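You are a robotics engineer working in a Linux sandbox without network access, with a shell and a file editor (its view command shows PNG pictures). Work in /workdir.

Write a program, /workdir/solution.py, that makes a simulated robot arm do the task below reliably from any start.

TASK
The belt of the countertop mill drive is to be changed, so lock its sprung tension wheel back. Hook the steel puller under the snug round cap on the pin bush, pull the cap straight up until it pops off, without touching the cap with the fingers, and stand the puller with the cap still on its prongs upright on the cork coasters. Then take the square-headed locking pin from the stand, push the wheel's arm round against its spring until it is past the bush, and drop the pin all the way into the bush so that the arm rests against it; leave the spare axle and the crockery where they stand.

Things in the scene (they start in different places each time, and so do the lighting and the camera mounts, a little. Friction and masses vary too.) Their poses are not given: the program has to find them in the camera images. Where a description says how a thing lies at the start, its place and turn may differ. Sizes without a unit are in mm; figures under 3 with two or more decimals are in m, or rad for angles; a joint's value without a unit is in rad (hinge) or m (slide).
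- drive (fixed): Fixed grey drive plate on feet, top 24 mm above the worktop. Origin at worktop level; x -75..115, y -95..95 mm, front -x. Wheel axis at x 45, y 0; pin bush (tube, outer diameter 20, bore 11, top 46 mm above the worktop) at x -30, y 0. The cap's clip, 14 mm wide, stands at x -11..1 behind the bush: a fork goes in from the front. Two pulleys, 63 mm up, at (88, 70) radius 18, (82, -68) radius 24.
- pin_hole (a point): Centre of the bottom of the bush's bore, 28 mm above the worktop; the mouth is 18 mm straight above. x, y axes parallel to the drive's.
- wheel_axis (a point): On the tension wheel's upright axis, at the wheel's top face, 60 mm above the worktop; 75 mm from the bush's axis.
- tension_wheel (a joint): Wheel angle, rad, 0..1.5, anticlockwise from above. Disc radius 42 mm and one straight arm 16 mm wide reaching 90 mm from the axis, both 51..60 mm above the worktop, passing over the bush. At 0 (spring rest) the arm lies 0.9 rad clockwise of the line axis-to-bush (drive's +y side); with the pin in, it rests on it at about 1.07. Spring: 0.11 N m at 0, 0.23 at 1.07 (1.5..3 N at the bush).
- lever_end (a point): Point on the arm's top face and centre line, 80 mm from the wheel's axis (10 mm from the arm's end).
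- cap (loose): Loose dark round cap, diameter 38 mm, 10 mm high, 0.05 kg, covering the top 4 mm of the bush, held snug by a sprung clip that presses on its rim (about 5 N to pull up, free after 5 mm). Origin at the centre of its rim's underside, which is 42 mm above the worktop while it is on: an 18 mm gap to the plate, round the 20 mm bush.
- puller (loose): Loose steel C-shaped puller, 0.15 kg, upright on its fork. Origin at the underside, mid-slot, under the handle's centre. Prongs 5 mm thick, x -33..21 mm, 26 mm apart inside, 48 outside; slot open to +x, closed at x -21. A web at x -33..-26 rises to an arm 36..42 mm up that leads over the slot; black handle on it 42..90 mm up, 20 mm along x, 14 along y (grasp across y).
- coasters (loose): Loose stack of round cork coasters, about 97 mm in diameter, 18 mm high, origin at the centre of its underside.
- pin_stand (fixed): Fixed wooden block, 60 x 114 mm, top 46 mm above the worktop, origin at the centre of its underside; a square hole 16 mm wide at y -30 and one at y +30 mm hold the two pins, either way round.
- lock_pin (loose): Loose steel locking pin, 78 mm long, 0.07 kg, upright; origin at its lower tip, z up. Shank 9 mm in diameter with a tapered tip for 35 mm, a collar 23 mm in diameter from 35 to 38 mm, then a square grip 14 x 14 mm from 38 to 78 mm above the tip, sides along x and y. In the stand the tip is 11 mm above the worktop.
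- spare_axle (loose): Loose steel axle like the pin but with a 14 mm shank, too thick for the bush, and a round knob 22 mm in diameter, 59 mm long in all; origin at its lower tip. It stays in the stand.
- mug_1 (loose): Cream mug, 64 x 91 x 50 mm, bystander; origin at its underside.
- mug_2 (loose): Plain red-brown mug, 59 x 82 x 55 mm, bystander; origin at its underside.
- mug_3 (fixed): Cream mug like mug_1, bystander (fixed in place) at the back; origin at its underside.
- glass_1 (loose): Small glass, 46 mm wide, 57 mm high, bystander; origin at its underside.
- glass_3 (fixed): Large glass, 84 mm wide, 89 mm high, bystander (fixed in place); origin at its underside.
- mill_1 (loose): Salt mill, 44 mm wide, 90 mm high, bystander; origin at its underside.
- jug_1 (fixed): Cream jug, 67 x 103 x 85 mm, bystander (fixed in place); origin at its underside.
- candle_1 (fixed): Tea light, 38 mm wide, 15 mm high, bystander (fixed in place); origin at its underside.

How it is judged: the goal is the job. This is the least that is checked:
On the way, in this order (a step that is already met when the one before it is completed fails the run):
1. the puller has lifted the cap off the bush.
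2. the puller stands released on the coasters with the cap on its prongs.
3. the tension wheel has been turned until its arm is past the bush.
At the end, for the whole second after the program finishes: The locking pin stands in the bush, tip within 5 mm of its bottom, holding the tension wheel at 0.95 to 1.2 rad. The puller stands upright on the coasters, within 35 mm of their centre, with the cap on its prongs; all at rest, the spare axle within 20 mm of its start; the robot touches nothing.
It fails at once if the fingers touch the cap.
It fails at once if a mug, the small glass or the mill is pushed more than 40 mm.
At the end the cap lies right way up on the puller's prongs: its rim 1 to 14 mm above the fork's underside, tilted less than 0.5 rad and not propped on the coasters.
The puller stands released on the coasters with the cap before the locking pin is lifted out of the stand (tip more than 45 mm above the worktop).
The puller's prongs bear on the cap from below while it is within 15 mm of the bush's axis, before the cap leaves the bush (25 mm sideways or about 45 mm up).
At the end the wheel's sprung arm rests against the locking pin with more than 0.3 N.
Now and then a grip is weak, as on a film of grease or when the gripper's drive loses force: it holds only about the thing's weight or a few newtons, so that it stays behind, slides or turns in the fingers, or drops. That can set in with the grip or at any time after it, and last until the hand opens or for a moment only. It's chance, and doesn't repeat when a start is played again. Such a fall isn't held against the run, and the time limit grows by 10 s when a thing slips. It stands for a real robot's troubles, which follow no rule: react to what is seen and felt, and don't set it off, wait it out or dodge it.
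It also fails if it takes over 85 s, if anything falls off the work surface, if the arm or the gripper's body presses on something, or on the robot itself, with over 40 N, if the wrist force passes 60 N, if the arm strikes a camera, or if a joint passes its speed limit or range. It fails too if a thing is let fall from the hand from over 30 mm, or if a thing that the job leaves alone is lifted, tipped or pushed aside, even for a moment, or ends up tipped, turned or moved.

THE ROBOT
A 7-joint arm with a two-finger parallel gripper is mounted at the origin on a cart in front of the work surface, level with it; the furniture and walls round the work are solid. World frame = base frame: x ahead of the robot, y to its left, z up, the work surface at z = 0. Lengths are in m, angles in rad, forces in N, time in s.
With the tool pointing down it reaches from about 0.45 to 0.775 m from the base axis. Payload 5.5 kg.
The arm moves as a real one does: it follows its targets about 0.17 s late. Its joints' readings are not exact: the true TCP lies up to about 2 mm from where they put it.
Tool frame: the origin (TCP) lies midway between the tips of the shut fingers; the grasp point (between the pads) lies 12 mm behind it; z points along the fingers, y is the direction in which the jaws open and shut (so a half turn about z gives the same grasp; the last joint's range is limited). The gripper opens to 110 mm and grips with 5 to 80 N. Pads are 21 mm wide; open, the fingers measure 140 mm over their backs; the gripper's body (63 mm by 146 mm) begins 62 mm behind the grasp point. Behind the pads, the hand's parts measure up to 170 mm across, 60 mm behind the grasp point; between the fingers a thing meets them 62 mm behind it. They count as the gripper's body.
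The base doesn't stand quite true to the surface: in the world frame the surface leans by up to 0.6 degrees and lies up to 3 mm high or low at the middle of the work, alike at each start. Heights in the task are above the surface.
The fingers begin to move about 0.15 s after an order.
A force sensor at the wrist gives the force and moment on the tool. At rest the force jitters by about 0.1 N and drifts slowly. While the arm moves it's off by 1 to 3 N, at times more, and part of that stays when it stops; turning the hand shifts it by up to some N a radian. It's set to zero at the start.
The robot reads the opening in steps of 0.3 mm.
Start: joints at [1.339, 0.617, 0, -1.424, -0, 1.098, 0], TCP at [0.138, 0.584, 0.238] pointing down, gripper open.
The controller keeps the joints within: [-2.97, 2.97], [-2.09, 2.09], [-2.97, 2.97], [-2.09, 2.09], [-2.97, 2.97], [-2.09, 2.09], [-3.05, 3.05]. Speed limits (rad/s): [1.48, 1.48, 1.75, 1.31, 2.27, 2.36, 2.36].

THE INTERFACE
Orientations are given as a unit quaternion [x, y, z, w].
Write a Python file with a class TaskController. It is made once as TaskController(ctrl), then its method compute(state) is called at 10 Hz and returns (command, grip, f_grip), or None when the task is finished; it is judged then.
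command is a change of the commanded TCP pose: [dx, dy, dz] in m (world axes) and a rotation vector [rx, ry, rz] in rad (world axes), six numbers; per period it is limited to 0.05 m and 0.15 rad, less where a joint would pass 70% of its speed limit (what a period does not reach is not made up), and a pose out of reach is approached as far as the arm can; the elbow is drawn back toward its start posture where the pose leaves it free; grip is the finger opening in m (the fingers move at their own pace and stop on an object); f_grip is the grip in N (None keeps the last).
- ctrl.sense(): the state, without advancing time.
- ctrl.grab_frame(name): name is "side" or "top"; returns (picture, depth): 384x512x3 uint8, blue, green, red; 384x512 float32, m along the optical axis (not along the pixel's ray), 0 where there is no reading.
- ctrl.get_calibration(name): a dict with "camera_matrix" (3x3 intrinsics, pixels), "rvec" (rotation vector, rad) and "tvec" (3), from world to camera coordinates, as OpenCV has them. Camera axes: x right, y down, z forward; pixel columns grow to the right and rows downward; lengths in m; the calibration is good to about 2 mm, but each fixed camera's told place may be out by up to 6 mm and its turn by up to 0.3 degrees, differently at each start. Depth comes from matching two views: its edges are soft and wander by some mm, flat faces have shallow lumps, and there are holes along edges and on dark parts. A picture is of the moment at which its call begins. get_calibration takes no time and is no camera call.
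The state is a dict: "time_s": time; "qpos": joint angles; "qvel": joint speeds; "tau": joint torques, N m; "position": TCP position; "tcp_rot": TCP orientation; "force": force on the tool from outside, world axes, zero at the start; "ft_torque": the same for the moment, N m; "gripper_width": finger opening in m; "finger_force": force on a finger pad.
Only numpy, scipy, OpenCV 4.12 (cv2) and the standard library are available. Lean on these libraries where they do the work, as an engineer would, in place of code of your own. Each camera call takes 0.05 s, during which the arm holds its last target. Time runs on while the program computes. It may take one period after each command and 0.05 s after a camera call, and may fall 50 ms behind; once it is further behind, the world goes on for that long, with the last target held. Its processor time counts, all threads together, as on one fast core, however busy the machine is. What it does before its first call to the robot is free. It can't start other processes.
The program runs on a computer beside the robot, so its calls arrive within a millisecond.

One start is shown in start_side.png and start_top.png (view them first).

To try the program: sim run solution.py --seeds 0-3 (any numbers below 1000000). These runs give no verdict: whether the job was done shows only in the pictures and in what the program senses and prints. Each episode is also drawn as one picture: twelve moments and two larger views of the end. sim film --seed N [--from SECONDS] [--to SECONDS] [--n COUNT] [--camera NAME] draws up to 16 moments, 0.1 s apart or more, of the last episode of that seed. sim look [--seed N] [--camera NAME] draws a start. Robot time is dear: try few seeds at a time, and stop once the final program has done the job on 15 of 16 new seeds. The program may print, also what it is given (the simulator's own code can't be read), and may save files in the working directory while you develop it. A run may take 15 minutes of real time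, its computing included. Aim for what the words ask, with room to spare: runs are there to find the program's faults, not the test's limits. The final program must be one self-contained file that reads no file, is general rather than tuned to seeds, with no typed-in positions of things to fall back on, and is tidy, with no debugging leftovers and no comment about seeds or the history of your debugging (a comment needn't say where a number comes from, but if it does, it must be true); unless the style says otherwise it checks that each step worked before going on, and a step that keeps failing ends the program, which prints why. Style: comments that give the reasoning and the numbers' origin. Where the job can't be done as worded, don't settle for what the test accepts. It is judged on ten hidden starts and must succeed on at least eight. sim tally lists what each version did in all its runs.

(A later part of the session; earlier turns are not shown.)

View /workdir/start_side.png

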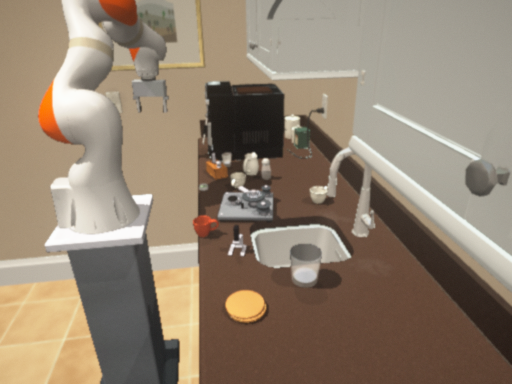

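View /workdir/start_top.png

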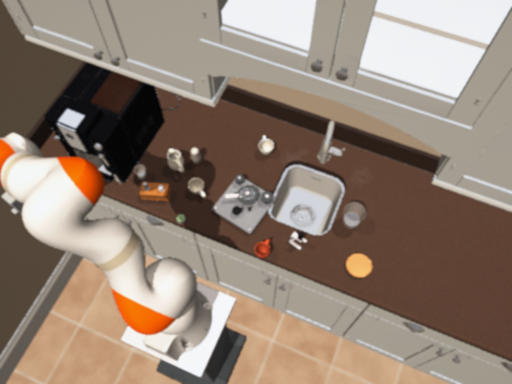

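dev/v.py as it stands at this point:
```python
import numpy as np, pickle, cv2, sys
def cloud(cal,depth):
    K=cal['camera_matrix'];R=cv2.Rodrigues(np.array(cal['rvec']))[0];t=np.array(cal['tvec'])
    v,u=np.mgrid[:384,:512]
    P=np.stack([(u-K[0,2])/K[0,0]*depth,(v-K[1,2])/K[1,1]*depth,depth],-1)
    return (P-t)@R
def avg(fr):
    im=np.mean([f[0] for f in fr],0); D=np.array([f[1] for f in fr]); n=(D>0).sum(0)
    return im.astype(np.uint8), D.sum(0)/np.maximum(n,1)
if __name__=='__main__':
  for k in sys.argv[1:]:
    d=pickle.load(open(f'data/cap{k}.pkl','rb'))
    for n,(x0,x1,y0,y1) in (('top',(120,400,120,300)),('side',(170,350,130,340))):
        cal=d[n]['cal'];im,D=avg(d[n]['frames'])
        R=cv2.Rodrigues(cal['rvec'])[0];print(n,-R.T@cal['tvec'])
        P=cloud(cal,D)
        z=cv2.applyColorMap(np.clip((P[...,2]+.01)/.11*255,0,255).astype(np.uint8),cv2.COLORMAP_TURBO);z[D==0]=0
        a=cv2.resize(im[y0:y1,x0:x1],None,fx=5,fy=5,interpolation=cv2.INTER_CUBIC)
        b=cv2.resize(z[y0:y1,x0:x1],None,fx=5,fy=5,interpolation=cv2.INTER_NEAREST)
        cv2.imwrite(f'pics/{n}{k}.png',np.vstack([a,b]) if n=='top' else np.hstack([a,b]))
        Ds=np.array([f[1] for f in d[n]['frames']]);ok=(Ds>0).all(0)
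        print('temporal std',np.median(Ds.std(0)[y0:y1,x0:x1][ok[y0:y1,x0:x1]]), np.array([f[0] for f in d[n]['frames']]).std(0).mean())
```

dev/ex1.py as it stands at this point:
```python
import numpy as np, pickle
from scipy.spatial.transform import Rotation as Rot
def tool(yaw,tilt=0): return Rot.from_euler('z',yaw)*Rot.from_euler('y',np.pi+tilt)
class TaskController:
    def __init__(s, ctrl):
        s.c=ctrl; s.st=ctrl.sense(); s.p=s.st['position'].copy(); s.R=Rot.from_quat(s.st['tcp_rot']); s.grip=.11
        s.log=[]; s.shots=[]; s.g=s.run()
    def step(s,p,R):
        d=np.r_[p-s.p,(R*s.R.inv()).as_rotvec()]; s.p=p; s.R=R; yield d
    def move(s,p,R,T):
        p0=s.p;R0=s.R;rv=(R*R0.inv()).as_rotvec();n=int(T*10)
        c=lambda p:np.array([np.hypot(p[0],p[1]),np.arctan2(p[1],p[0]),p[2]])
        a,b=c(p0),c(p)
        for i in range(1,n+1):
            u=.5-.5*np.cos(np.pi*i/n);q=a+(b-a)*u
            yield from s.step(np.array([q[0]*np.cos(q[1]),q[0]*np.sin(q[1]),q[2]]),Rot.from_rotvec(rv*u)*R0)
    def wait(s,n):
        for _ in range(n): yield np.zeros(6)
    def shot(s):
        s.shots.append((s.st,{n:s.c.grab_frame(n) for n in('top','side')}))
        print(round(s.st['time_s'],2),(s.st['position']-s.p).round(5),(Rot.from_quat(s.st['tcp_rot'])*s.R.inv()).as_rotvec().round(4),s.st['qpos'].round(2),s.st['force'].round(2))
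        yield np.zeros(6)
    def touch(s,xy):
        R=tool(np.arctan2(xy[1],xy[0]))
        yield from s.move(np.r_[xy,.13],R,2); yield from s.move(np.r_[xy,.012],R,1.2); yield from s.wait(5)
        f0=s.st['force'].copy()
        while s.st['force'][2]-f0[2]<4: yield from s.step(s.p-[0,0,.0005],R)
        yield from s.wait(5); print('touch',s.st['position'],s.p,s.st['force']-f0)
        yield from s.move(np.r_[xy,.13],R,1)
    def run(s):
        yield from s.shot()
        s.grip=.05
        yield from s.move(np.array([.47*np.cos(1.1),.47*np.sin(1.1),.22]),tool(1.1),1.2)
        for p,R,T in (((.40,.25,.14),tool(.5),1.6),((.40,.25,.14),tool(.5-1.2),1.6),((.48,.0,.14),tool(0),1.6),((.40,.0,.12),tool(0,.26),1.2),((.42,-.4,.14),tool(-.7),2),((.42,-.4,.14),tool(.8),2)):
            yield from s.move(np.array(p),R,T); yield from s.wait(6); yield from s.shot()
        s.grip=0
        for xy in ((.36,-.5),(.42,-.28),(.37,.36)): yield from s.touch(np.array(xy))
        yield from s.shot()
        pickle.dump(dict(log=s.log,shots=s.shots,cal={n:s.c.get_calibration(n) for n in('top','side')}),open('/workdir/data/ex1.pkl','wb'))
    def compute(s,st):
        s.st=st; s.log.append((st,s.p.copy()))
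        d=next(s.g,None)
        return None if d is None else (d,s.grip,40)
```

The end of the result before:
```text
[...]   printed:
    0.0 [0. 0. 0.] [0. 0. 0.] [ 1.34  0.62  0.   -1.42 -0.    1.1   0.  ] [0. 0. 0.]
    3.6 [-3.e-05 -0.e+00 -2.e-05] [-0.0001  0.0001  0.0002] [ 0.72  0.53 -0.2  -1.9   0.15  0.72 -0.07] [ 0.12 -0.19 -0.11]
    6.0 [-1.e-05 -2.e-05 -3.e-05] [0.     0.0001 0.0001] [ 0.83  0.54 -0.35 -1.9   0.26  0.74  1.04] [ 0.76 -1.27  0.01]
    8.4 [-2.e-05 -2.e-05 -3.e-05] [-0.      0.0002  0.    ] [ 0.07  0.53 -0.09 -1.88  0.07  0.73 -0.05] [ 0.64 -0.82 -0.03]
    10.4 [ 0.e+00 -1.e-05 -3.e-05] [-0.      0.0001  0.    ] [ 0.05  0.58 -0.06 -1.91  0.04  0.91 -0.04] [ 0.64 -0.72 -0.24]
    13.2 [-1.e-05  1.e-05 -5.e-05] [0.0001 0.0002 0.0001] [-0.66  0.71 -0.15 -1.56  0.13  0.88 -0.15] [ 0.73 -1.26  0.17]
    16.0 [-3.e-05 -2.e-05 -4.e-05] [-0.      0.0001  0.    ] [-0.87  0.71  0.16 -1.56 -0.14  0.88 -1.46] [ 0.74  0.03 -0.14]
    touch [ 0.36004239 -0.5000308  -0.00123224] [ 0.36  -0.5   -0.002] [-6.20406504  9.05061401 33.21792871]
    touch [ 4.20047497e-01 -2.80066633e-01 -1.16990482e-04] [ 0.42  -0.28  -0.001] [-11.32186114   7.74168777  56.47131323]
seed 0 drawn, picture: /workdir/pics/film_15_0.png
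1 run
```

```bash
cd /workdir; python3 - <<'E'
s=open('dev/ex1.py').read()
s=s.replace("(.42,-.28),(.37,.36))","(.36,.06),(.62,.13))").replace("np.r_[xy,.012]","np.r_[xy,.006]").replace("[0,0,.0005]","[0,0,.00015]").replace("<4:","<2.5:")
s=s.replace("(.36,.06),(.62,.13)","(.355,-.06),(.72,-.56+.0)")
s=s.replace("((.36,-.5),(.355,-.06),(.72,-.56+.0))","((.36,-.52),(.67,-.03),(.46,.385))")
s=s.replace("((.36,-.52),(.67,-.03),(.46,.385))","((.36,-.52),)")
open('dev/ex1.py','w').write(s)
E
grep -n "for xy" dev/ex1.py; sim run dev/ex1.py --seeds 0 | tail -5
cat > dev/v2.py <<'E'
from v import *
d=pickle.load(open('data/ex1.pkl','rb'));rows=[]
for n in('top','side'):
  r=[]
  for st,fr in d['shots'][:7]:
    c=d['cal'][n];uv=cv2.projectPoints(st['position'][None]+[0,0,.04],c['rvec'],c['tvec'],c['camera_matrix'],None)[0].ravel()
    u,v=uv.round().astype(int);im=cv2.copyMakeBorder(fr[n][0],40,40,40,40,0)[v:v+80,u:u+80]
    im=cv2.resize(im,None,fx=6,fy=6,interpolation=cv2.INTER_CUBIC)
    t=cv2.projectPoints(st['position'][None],c['rvec'],c['tvec'],c['camera_matrix'],None)[0].ravel()
    cv2.circle(im,tuple(((t-[u-40,v-40]+.5)*6).astype(int).tolist()),2,(0,0,255),-1);r.append(im)
  r.append(r[0]*0);rows+=[np.hstack(r[:4]),np.hstack(r[4:])]
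cv2.imwrite('pics/g.png',np.vstack(rows))
np.set_printoptions(precision=4,suppress=True,linewidth=150)
for st,p in d['log'][:45]+d['log'][-60:]: print(round(st['time_s'],2),p,(st['position']-p)*1e3,st['force'].round(2),round(st['gripper_width'],4))
E
python3 dev/v2.py
```

View /workdir/pics/g.png

```text
37:        for xy in ((.36,-.52),): yield from s.touch(np.array(xy))
    16.0 [-3.e-05 -2.e-05 -4.e-05] [-0.      0.0001  0.    ] [-0.87  0.71  0.16 -1.56 -0.14  0.88 -1.46] [ 0.74  0.03 -0.14]
    touch [ 0.36001418 -0.52006082 -0.00119252] [ 0.36   -0.52   -0.0015] [-1.9505029   2.79067572 10.96499564]
    26.4 [ 0.00024 -0.00025 -0.0111 ] [-0.0003 -0.0003  0.0001] [-0.96  0.84 -0.01 -1.37  0.01  0.93 -0.01] [ 0.65 -2.11  1.35]
seed 0 drawn, picture: /workdir/pics/film_16_0.png
1 run
0.0 [0.1378 0.584  0.2375] [0. 0. 0.] [0. 0. 0.] 0.1104
0.2 [0.1378 0.584  0.2375] [-0.0123 -0.027  -0.0223] [-0.25 -0.07 -0.3 ] 0.1104
0.3 [0.1397 0.5813 0.2372] [-1.696   2.4631  0.244 ] [-0.52  0.26  0.1 ] 0.1101
0.4 [0.145  0.5733 0.2363] [-5.7827  8.4994  0.8528] [-0.93  1.03  0.43] 0.101
0.5 [0.1532 0.5605 0.235 ] [-10.2381  15.853    1.6719] [-0.8   1.15  0.23] 0.0649
0.6 [0.1631 0.5436 0.2331] [-13.7029  22.7979   2.3983] [-1.17  0.88  0.09] 0.0518
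0.7 [0.1738 0.5238 0.231 ] [-15.7168  28.6035   3.0698] [-1.21  0.89  0.03] 0.0503
0.8 [0.1841 0.5024 0.2288] [-16.1103  32.5194   3.4716] [-0.67  0.95 -0.35] 0.0501
0.9 [0.1933 0.4808 0.2265] [-14.9815  34.2132   3.688 ] [-0.34 -0.07 -0.21] 0.0501
1.0 [0.2008 0.4607 0.2244] [-12.938   33.5149   3.572 ] [ 0.41  0.18 -0.78] 0.0501
1.1 [0.2064 0.4433 0.2226] [-10.3071  30.4746   3.2819] [ 0.5  -0.33 -0.45] 0.0501
1.2 [0.2103 0.4301 0.2212] [-7.52   25.2714  2.7358] [ 1.23  0.08 -0.61] 0.0501
1.3 [0.2125 0.4217 0.2203] [-4.9008 18.2974  1.9961] [-0.28 -1.1  -0.32] 0.0501
1.4 [0.2132 0.4189 0.22  ] [-2.5458 10.1547  1.1364] [ 0.54 -0.19 -0.67] 0.0501
1.5 [0.2154 0.4178 0.2192] [-2.9418  4.9481  1.1283] [ 0.02 -0.21 -0.25] 0.0501
1.6 [0.2218 0.4144 0.217 ] [-7.1541  4.958   2.6118] [-0.58  0.71 -0.12] 0.0501
1.7 [0.2321 0.4088 0.2133] [-12.8519   7.3231   4.5782] [-0.87  0.28  0.1 ] 0.0501
1.8 [0.2458 0.4009 0.2083] [-18.4272  10.7186   6.6534] [-1.09  0.73 -0.  ] 0.0501
1.9 [0.2621 0.3906 0.2022] [-23.1774  14.4567   8.5391] [-0.2   0.45  0.23] 0.0501
2.0 [0.2802 0.378  0.1953] [-26.7803  18.2647  10.1454] [-0.47  0.38  0.31] 0.0501
2.1 [0.2991 0.3634 0.1878] [-29.022   21.8407  11.3368] [-0.42  0.49  0.72] 0.0501
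2.2 [0.318  0.3472 0.18  ] [-29.7698  24.8763  12.1072] [-1.09  0.22  0.07] 0.0501
2.3 [0.336  0.3301 0.1722] [-29.228   27.0342  12.3776] [0.22 1.22 0.55] 0.0501
2.4 [0.3525 0.3127 0.1647] [-27.4339  28.1742  12.2633] [ 0.62  0.11 -0.76] 0.0501
2.5 [0.3668 0.296  0.1578] [-24.6814  27.9079  11.5947] [ 0.28 -0.2  -0.41] 0.0501
2.6 [0.3787 0.2807 0.1517] [-21.2053  26.2704  10.5522] [ 0.52 -1.06 -0.36] 0.0501
2.7 [0.3881 0.2679 0.1467] [-17.3503  23.248    9.0468] [ 0.95  0.11 -1.13] 0.0501
2.8 [0.3947 0.2582 0.143 ] [-13.2325  18.9744   7.2268] [ 1.77 -0.95 -1.23] 0.0501
2.9 [0.3987 0.2521 0.1408] [-9.0483 13.5923  5.1209] [ 1.56 -1.51 -0.1 ] 0.0501
3.0 [0.4  0.25 0.14] [-4.8568  7.4481  2.8004] [ 0.81 -2.18 -0.32] 0.0501
3.1 [0.4  0.25 0.14] [-1.8433  2.831   1.0811] [ 1.25 -0.45 -0.18] 0.0501
3.2 [0.4  0.25 0.14] [-0.5831  0.929   0.3785] [ 0.44 -0.81 -0.14] 0.0501
3.3 [0.4  0.25 0.14] [-0.2148  0.2825  0.103 ] [ 0.55 -0.4  -0.15] 0.0501
3.4 [0.4  0.25 0.14] [-0.0584  0.0997  0.0391] [ 0.38 -0.35  0.02] 0.0501
3.5 [0.4  0.25 0.14] [-0.0133  0.027   0.006 ] [ 0.41 -0.12  0.01] 0.0501
3.6 [0.4  0.25 0.14] [-0.0338 -0.0017 -0.0234] [ 0.12 -0.19 -0.11] 0.0501
3.8 [0.4  0.25 0.14] [ 0.0015 -0.0485 -0.0274] [ 0.27 -0.21 -0.14] 0.0501
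3.9 [0.4  0.25 0.14] [-0.0368 -0.0351 -0.038 ] [ 0.36 -0.5  -0.28] 0.0501
4.0 [0.4  0.25 0.14] [ 0.0685 -0.1155 -0.0309] [-0.06  0.05 -0.13] 0.0501
4.1 [0.4  0.25 0.14] [-0.0143 -0.043  -0.0247] [ 0.51 -0.54 -0.11] 0.0501
4.2 [0.4  0.25 0.14] [ 0.027  -0.0413  0.0064] [ 0.74 -0.48  0.3 ] 0.0501
4.3 [0.4  0.25 0.14] [ 0.0042 -0.0442 -0.0165] [ 0.74 -0.49 -0.07] 0.0501
4.4 [0.4  0.25 0.14] [ 0.0175 -0.0723 -0.0475] [-0.03 -0.2   0.04] 0.0501
4.5 [0.4  0.25 0.14] [-0.0352 -0.0333 -0.0525] [ 0.73 -0.57 -0.25] 0.0501
4.6 [0.4  0.25 0.14] [-0.0417 -0.0737 -0.0707] [ 0.96 -0.26 -0.14] 0.0501
20.6 [ 0.36  -0.52   0.005] [ 0.0099 -0.0194  0.216 ] [ 0.7  -1.52  0.15] 0.0006
20.7 [ 0.36   -0.52    0.0048] [ 0.0227 -0.048   0.2665] [ 0.56 -1.33 -0.08] 0.0006
20.8 [ 0.36   -0.52    0.0047] [ 0.0225 -0.0084  0.2301] [ 0.59 -1.5   0.08] 0.0006
20.9 [ 0.36   -0.52    0.0045] [-0.0036 -0.0362  0.2407] [ 0.54 -1.44  0.02] 0.0006
21.0 [ 0.36   -0.52    0.0044] [-0.0035 -0.026   0.2355] [ 0.22 -1.5   0.14] 0.0006
21.1 [ 0.36   -0.52    0.0042] [-0.0095 -0.0215  0.2218] [ 0.28 -1.28  0.28] 0.0006
21.2 [ 0.36   -0.52    0.0041] [0.0455 0.0012 0.2438] [ 0.35 -1.25  0.23] 0.0006
21.3 [ 0.36   -0.52    0.0039] [-0.006  -0.0348  0.2201] [ 0.34 -1.06  0.13] 0.0006
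21.4 [ 0.36   -0.52    0.0038] [ 0.0279 -0.0125  0.2543] [ 0.45 -1.1   0.3 ] 0.0006
21.5 [ 0.36   -0.52    0.0036] [-0.     -0.0233  0.2283] [ 0.26 -1.23 -0.03] 0.0006
21.6 [ 0.36   -0.52    0.0035] [-0.0209 -0.0155  0.2084] [ 0.6  -1.44  0.22] 0.0006
21.7 [ 0.36   -0.52    0.0033] [-0.0325 -0.0303  0.2217] [ 0.2  -1.39 -0.11] 0.0006
21.8 [ 0.36   -0.52    0.0032] [ 0.0102 -0.041   0.2299] [ 0.53 -1.22  0.03] 0.0006
21.9 [ 0.36  -0.52   0.003] [-0.004  -0.0528  0.2501] [ 0.34 -1.14  0.02] 0.0006
22.0 [ 0.36   -0.52    0.0029] [ 0.0002 -0.0076  0.2197] [ 0.2  -1.17  0.28] 0.0006
22.1 [ 0.36   -0.52    0.0027] [ 0.0074 -0.0015  0.1878] [ 0.22 -1.25  0.4 ] 0.0006
22.2 [ 0.36   -0.52    0.0026] [-0.0098 -0.0254  0.2318] [ 0.42 -1.24  0.06] 0.0006
22.3 [ 0.36   -0.52    0.0024] [-0.0194 -0.0253  0.2283] [ 0.29 -1.06  0.01] 0.0006
22.4 [ 0.36   -0.52    0.0023] [ 0.0169 -0.0468  0.2483] [ 0.22 -1.15  0.09] 0.0006
22.5 [ 0.36   -0.52    0.0021] [ 0.0245 -0.0315  0.2538] [ 0.44 -1.17 -0.03] 0.0006
22.6 [ 0.36  -0.52   0.002] [ 0.0317 -0.0225  0.2389] [ 0.25 -1.12  0.07] 0.0006
22.7 [ 0.36   -0.52    0.0018] [ 0.0514 -0.054   0.2591] [ 0.33 -1.19 -0.14] 0.0006
22.8 [ 0.36   -0.52    0.0017] [-0.0066 -0.0063  0.2072] [ 0.45 -1.15 -0.18] 0.0006
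22.9 [ 0.36   -0.52    0.0015] [-0.0058 -0.0411  0.2161] [ 0.4  -1.25  0.  ] 0.0006
23.0 [ 0.36   -0.52    0.0014] [-0.0068 -0.0029  0.2143] [ 0.38 -1.41  0.08] 0.0006
23.1 [ 0.36   -0.52    0.0012] [0.0232 0.0145 0.2227] [ 0.32 -1.24  0.06] 0.0006
23.2 [ 0.36   -0.52    0.0011] [ 0.0203 -0.0025  0.2145] [ 0.16 -1.32  0.11] 0.0006
23.3 [ 0.36   -0.52    0.0009] [-0.0016 -0.0279  0.2398] [ 0.36 -1.26  0.08] 0.0006
23.4 [ 0.36   -0.52    0.0008] [ 0.0051 -0.0315  0.2233] [ 0.35 -1.36  0.16] 0.0006
23.5 [ 0.36   -0.52    0.0006] [0.0531 0.0003 0.2285] [ 0.44 -1.27  0.01] 0.0006
23.6 [ 0.36   -0.52    0.0005] [-0.0122 -0.0772  0.2679] [ 0.44 -1.26  0.07] 0.0006
23.7 [ 0.36   -0.52    0.0003] [0.067  0.0345 0.2276] [ 0.25 -1.56  0.37] 0.0006
23.8 [ 0.36   -0.52    0.0002] [ 0.0157 -0.038   0.2374] [ 0.34 -1.51  0.1 ] 0.0006
23.9 [ 0.36 -0.52  0.  ] [ 0.0218 -0.0482  0.2467] [ 0.37 -1.35  0.01] 0.0006
24.0 [ 0.36   -0.52   -0.0001] [-0.0272 -0.0218  0.2178] [ 0.03 -1.6  -0.18] 0.0006
24.1 [ 0.36   -0.52   -0.0003] [-0.0336 -0.0194  0.2072] [ 0.34 -1.57 -0.15] 0.0006
24.2 [ 0.36   -0.52   -0.0004] [-0.0122 -0.0584  0.2244] [ 0.53 -1.55 -0.06] 0.0006
24.3 [ 0.36   -0.52   -0.0006] [ 0.0104 -0.0312  0.2398] [ 0.57 -1.7  -0.13] 0.0006
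24.4 [ 0.36   -0.52   -0.0007] [ 0.0142 -0.0247  0.2156] [ 0.43 -1.69 -0.1 ] 0.0006
24.5 [ 0.36   -0.52   -0.0009] [-0.0352 -0.0552  0.2347] [ 0.3  -1.77 -0.04] 0.0006
24.6 [ 0.36  -0.52  -0.001] [ 0.0118 -0.0197  0.2225] [ 0.44 -1.39  0.11] 0.0006
24.7 [ 0.36   -0.52   -0.0012] [-0.0067 -0.0203  0.2192] [ 0.12 -1.4  -0.27] 0.0006
24.8 [ 0.36   -0.52   -0.0013] [ 0.0058 -0.0417  0.2486] [ 0.22 -0.87  0.78] 0.0006
24.9 [ 0.36   -0.52   -0.0015] [ 0.0035 -0.0008  0.2932] [-0.64 -0.01  5.62] 0.0006
25.0 [ 0.36   -0.52   -0.0015] [ 0.0248 -0.0218  0.2768] [-1.62  1.2   9.29] 0.0006
25.1 [ 0.36   -0.52   -0.0015] [-0.0026 -0.0433  0.2669] [-1.89  1.34 10.64] 0.0006
25.2 [ 0.36   -0.52   -0.0015] [ 0.0219 -0.083   0.2795] [-1.79  1.76 11.04] 0.0006
25.3 [ 0.36   -0.52   -0.0015] [ 0.0144 -0.047   0.3045] [-1.75  1.73 11.11] 0.0006
25.4 [ 0.36   -0.52   -0.0015] [ 0.0142 -0.0608  0.3075] [-1.84  1.54 11.07] 0.0006
25.5 [ 0.36   -0.52    0.0017] [ 0.0152  0.0038 -2.8052] [ 0.21 -1.29 -0.62] 0.0006
25.6 [ 0.36   -0.52    0.0111] [ -0.0292   0.0509 -10.0521] [ 0.52 -1.93 -1.46] 0.0006
25.7 [ 0.36   -0.52    0.0256] [ -0.0483   0.0591 -18.1568] [-0.31 -1.79 -0.85] 0.0006
25.8 [ 0.36   -0.52    0.0439] [ -0.0271  -0.034  -25.1864] [-0.33 -1.64 -1.73] 0.0006
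25.9 [ 0.36   -0.52    0.0643] [  0.0676  -0.1317 -29.9443] [ 0.37 -1.24 -1.26] 0.0006
26.0 [ 0.36   -0.52    0.0846] [  0.1742  -0.2192 -31.892 ] [-0.11 -1.49 -0.32] 0.0006
26.1 [ 0.36   -0.52    0.1029] [  0.1977  -0.3299 -30.7004] [ 0.49 -1.82  1.16] 0.0006
26.2 [ 0.36   -0.52    0.1174] [  0.2394  -0.3262 -26.5679] [-0.24 -2.12 -0.52] 0.0006
26.3 [ 0.36   -0.52    0.1268] [  0.245   -0.2883 -19.8193] [ 0.57 -1.27  0.33] 0.0006
26.4 [ 0.36 -0.52  0.13] [  0.2436  -0.2546 -11.1022] [ 0.65 -2.11  1.35] 0.0006
26.6 [ 0.36 -0.52  0.13] [ 0.0415 -0.1811 -1.4305] [-0.04 -1.6   0.29] 0.0006
```

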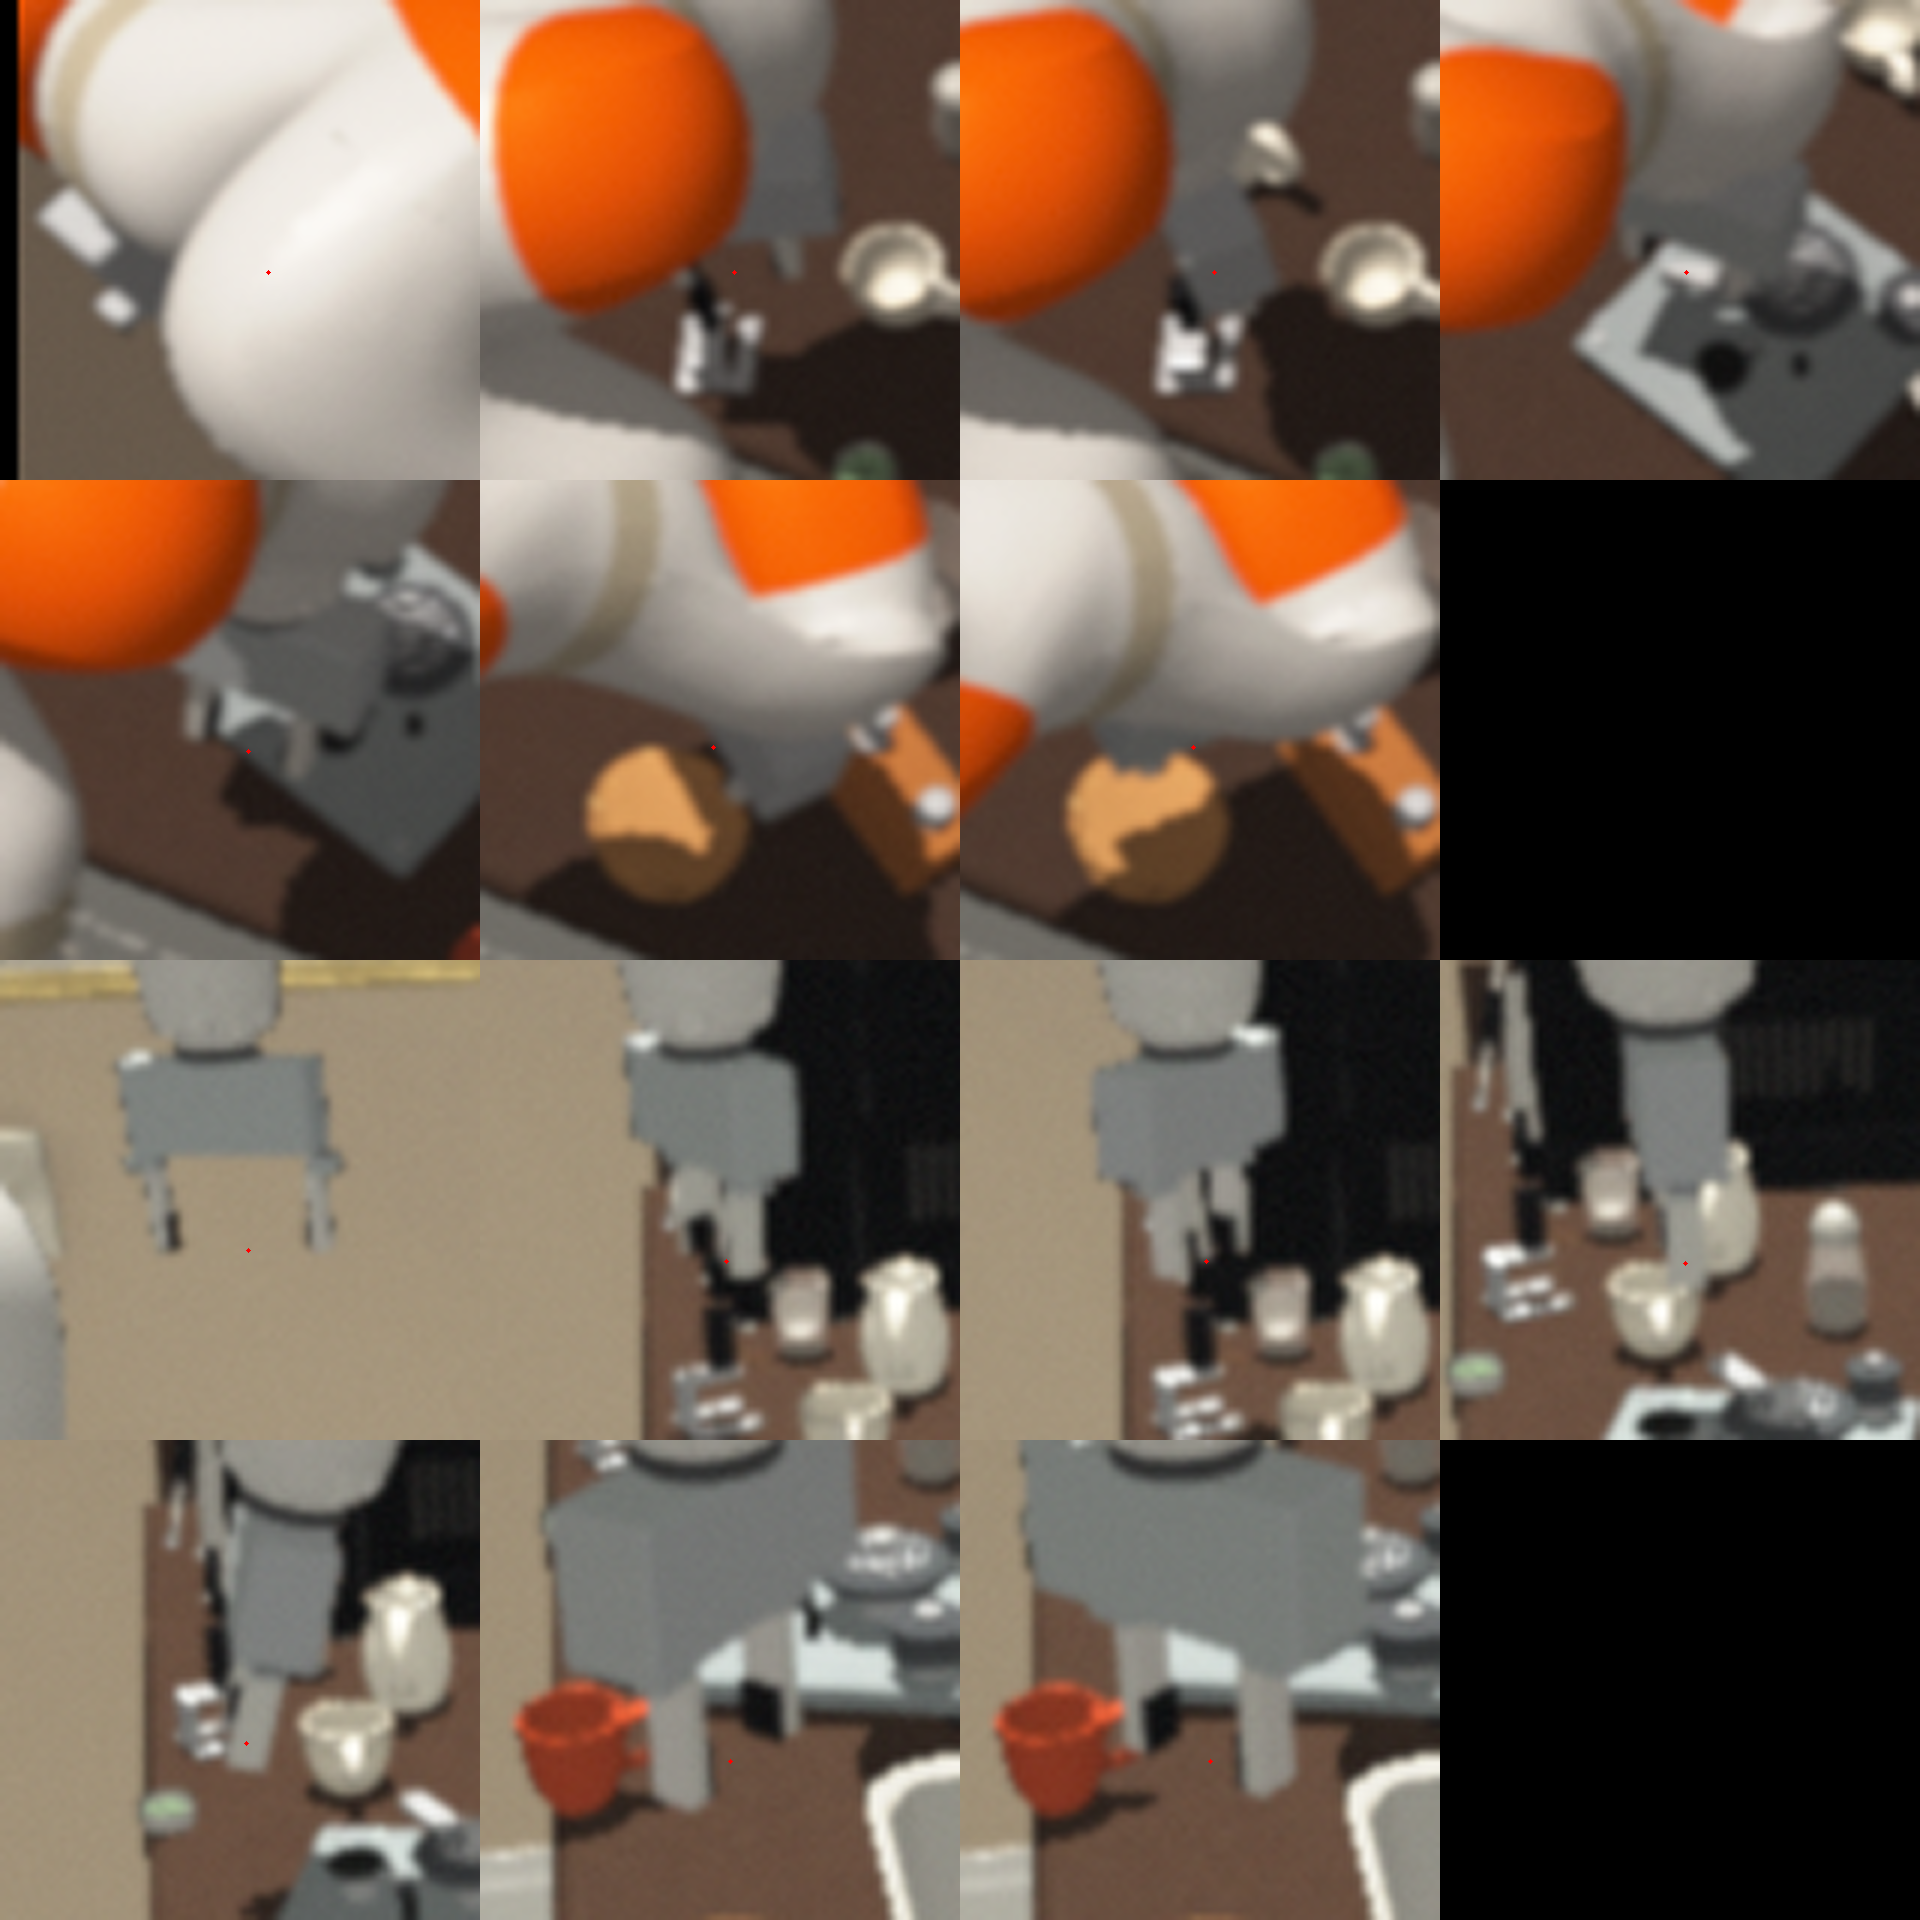

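```bash
cd /workdir; cat > dev/v3.py <<'E'
from v import *
rows=[]
for k in (0,2,3,6,11):
  d=pickle.load(open(f'data/cap{k}.pkl','rb'));r=[]
  im,D=avg(d['top']['frames']);P=cloud(d['top']['cal'],D)
  m=(im.max(2)<40)&(abs(P[...,2]-.045)<.015)&(abs(P[...,1])<.15)&(P[...,0]>.38)&(P[...,0]<.65)
  c0=np.median(P[m],0)+[.04,0,0];print(k,c0)
  for n in('top','side'):
    c=d[n]['cal'];uv=cv2.projectPoints(c0[None],c['rvec'],c['tvec'],c['camera_matrix'],None)[0].ravel()
    u,v=uv.round().astype(int);im=avg(d[n]['frames'])[0][v-24:v+28,u-38:u+38]
    r.append(cv2.resize(im,None,fx=11,fy=11,interpolation=cv2.INTER_LANCZOS4))
  rows.append(np.hstack(r))
cv2.imwrite('pics/g.png',np.vstack(rows[:3]))
d=pickle.load(open('data/ex1.pkl','rb'));np.set_printoptions(linewidth=200)
print(d['shots'][1][1]['side'][0][100:116,200:225,1])
im=d['shots'][0][1]['side'][0];print(im[72:115,128:172,2])
E
python3 dev/v3.py
```

View /workdir/pics/g.png

```text
0 [ 0.5057304  -0.02860881  0.04432216]
2 [0.49304062 0.06581424 0.05047226]
3 [ 0.48620082 -0.02621587  0.05332583]
6 [nan nan nan]
numpy/_core/fromnumeric.py:3860: RuntimeWarning: Mean of empty slice.
  return _methods._mean(a, axis=axis, dtype=dtype,
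numpy/_core/_methods.py:136: RuntimeWarning: invalid value encountered in divide
  ret = um.true_divide(
/workdir/dev/v3.py:10: RuntimeWarning: invalid value encountered in cast
  u,v=uv.round().astype(int);im=avg(d[n]['frames'])[0][v-24:v+28,u-38:u+38]
/workdir/dev/v3.py:10: RuntimeWarning: overflow encountered in scalar subtract
  u,v=uv.round().astype(int);im=avg(d[n]['frames'])[0][v-24:v+28,u-38:u+38]
Traceback (most recent call last):
  File "/workdir/dev/v3.py", line 11, in <module>
    r.append(cv2.resize(im,None,fx=11,fy=11,interpolation=cv2.INTER_LANCZOS4))
             ~~~~~~~~~~^^^^^^^^^^^^^^^^^^^^^^^^^^^^^^^^^^^^^^^^^^^^^^^^^^^^^^
cv2.error: OpenCV(4.12.0) /io/opencv/modules/imgproc/src/resize.cpp:4208: error: (-215:Assertion failed) !ssize.empty() in function 'resize'
```

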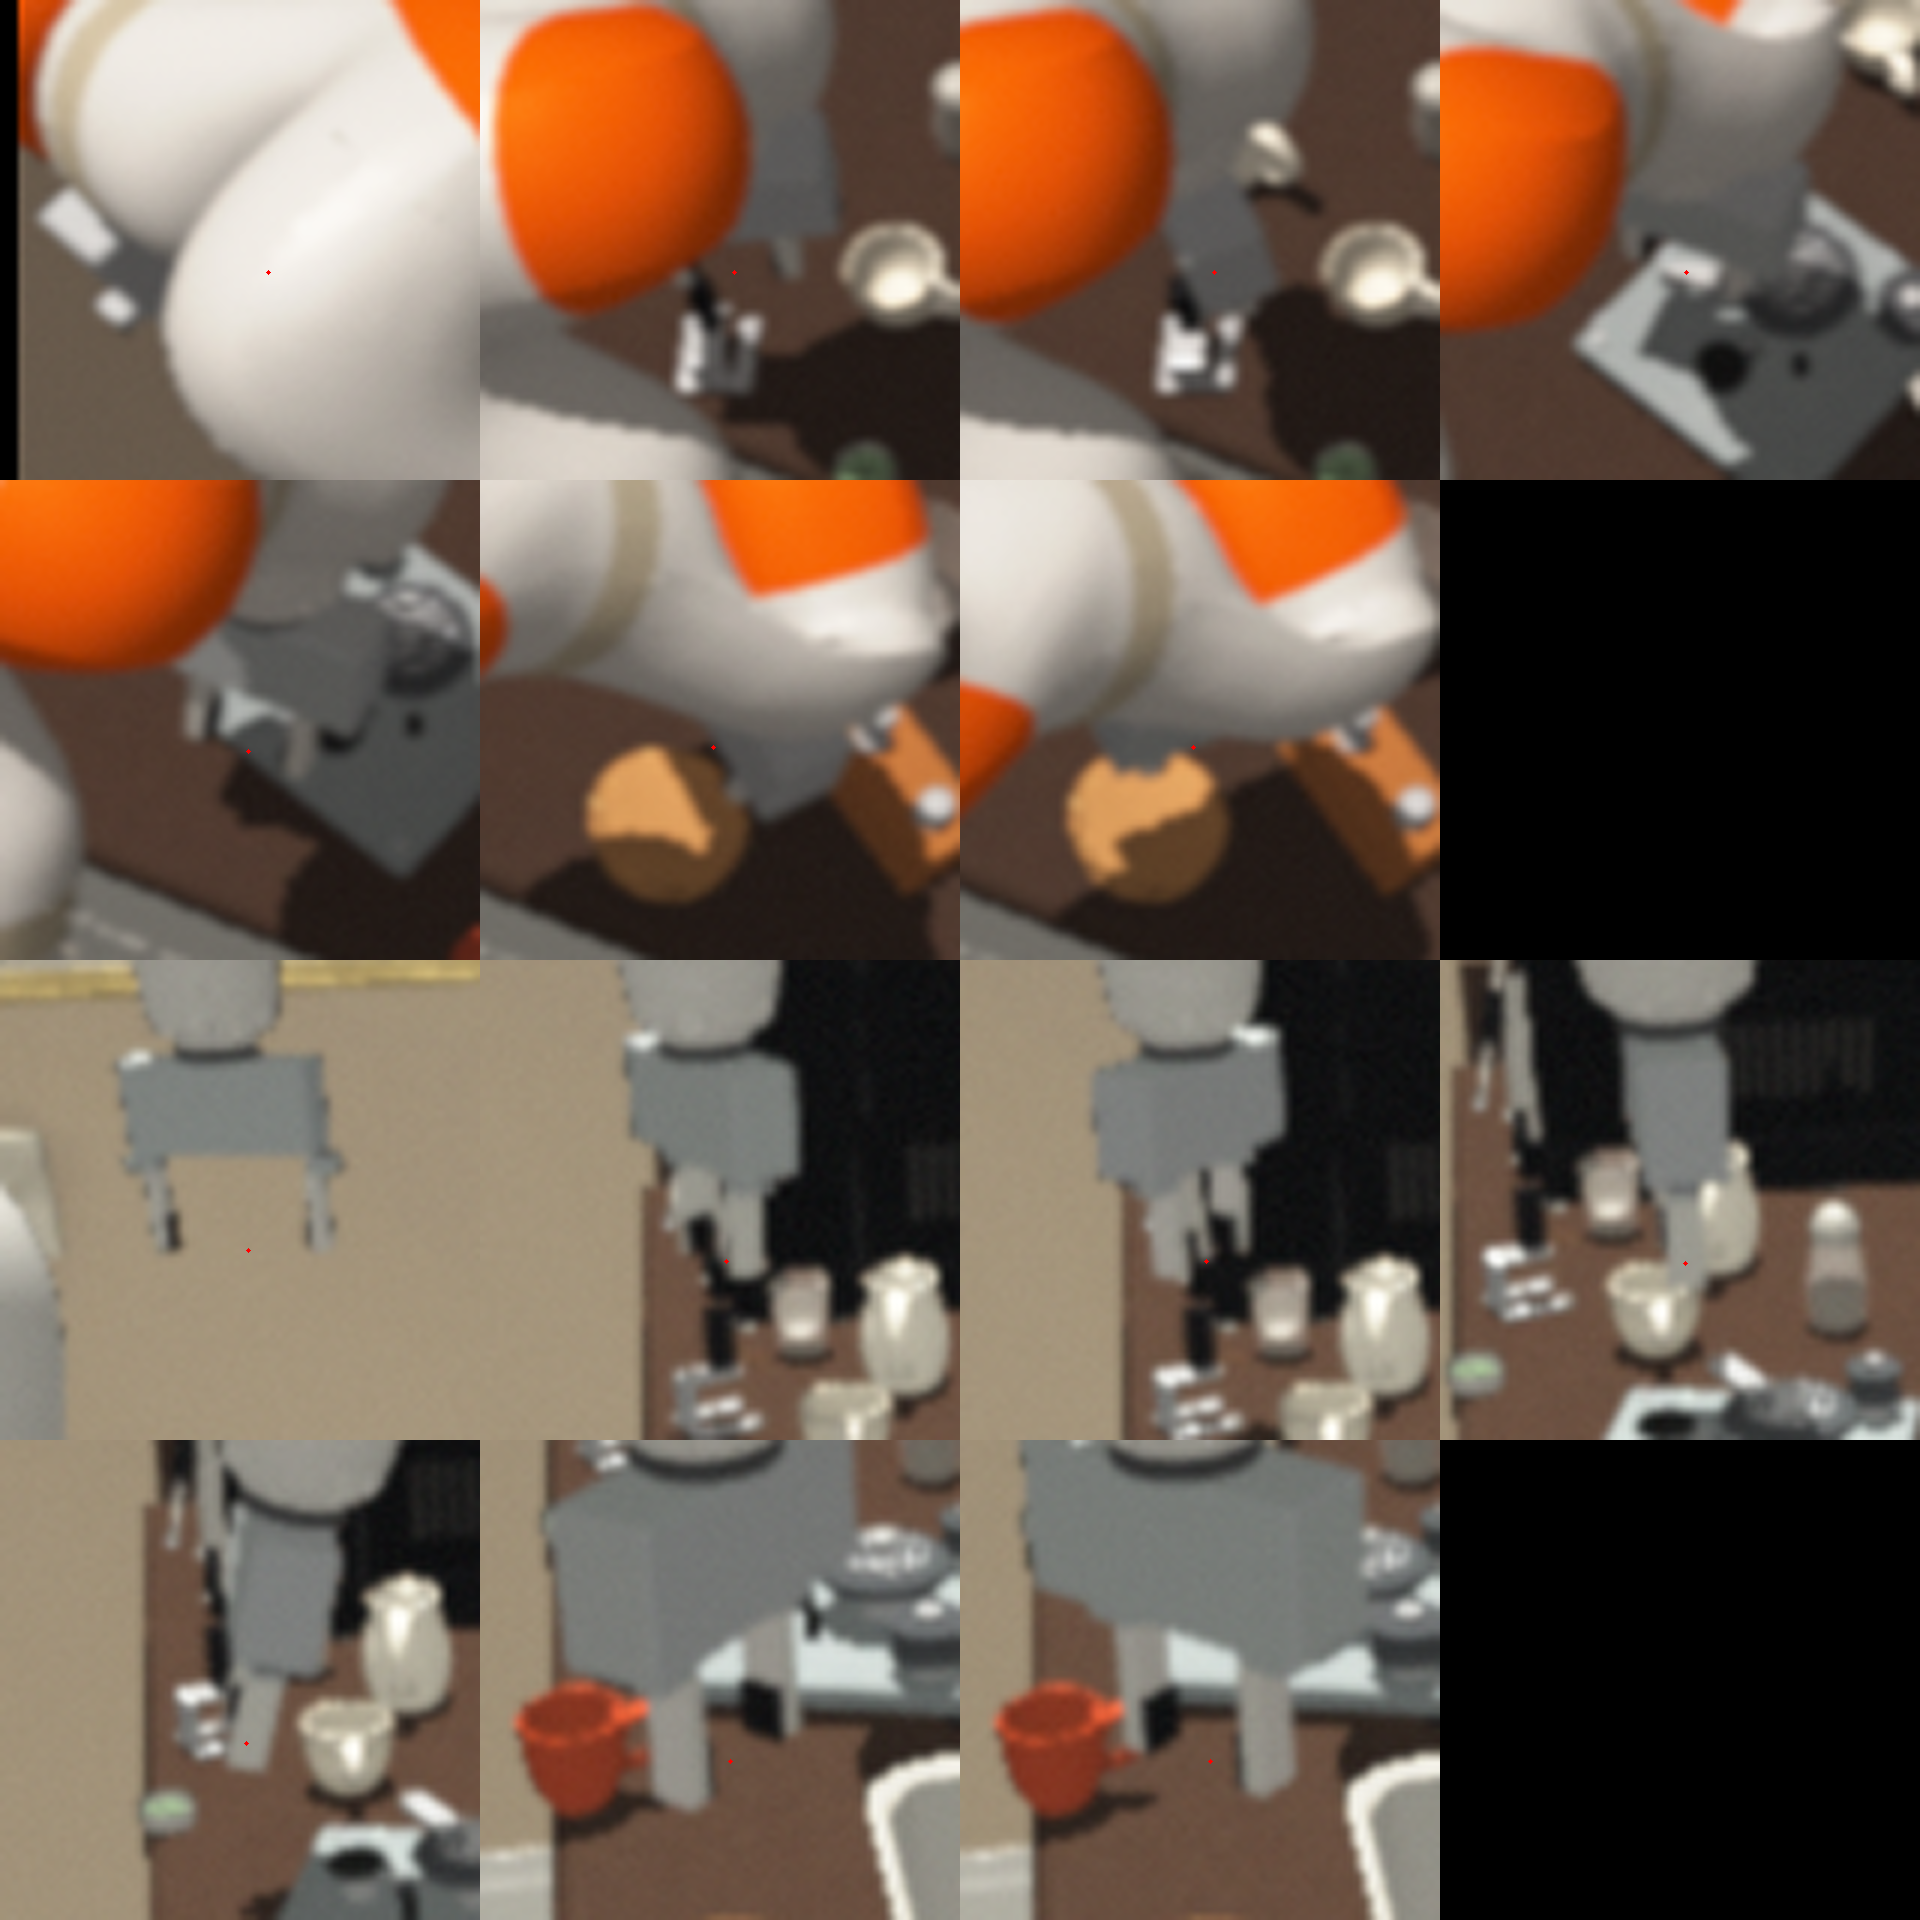

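```bash
cd /workdir; sed -i 's/im.max(2)<40/im.max(2)<55/' dev/v3.py; python3 dev/v3.py | cut -c1-190
```

View /workdir/pics/g.png

```text
0 [ 0.51014332 -0.02955049  0.0431896 ]
2 [0.50065456 0.06362074 0.04880599]
3 [ 0.49494979 -0.02836882  0.04963406]
6 [ 0.4914222  -0.03067376  0.05356682]
11 [ 0.46522378 -0.01562885  0.04540258]
[[154 155 156 154 153 152 151 150 149 148 149 147 146 144 142 129  94  44  20  11  15  12  17  16  15]
 [154 155 155 156 156 150 151 150 150 149 150 149 144 142 139 127  89  39  20  16  14  17  14  19  16]
 [153 152 153 153 153 151 149 150 149 149 147 146 144 142 139 124  85  37  16  17  16  14  13  14  18]
 [153 152 152 152 152 152 152 151 149 149 148 146 145 143 144 122  71  30  15  15  17  13  16  17  15]
 [152 154 154 152 153 151 149 151 149 148 147 145 145 147 145 120  59  23  18  15  14  16  15  12  15]
 [154 154 154 151 150 150 151 149 149 149 148 145 147 145 140 112  52  19  17  17  12  14  17  17  17]
 [154 156 155 155 148 147 150 151 151 149 148 147 144 141 127  86  39  18  15  15  17  15  17  14  19]
 [154 155 156 155 150 148 149 148 149 146 144 142 133 120  98  53  25  15  19  16  18  15  18  16  13]
 [153 155 157 157 151 147 148 144 144 141 139 130 107  76  51  25  15  11  17  15  13  16  15  13  20]
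 [145 152 152 148 144 145 145 142 139 138 132 110  71  36  20  16  15  18  17  17  17  15  17  12  18]
 [132 137 136 136 134 135 131 127 120 117 104  79  46  20  19  16  13  16  18  17  15  16  16  15  15]
 [103 106 107 106 105 102  95  90  80  73  71  58  40  29  25  19  18  17  19  17  15  18  16  17  18]
 [ 68  70  70  69  69  68  64  64  61  65  71  77  74  67  53  38  31  24  15  20  14  15  17  18  18]
 [ 77  77  78  77  75  76  77  83  84  91 100 107 110 106  91  77  68  55  35  22  17  15  16  14  17]
 [105 105 106 108 102 105 106 111 119 116 117 120 122 120 117 112 110  94  73  41  22  15  14  18  18]
 [119 120 121 123 120 121 119 121 123 121 124 123 125 125 124 127 125 122 101  65  30  16  13  15  16]]
[[159 159 157 ... 160 160 159]
 [160 161 157 ... 160 160 160]
 [159 161 161 ... 160 161 160]
 ...
 [165 163 165 ... 163 164 163]
 [164 166 165 ... 164 164 163]
 [162 163 165 ... 165 164 164]]
```

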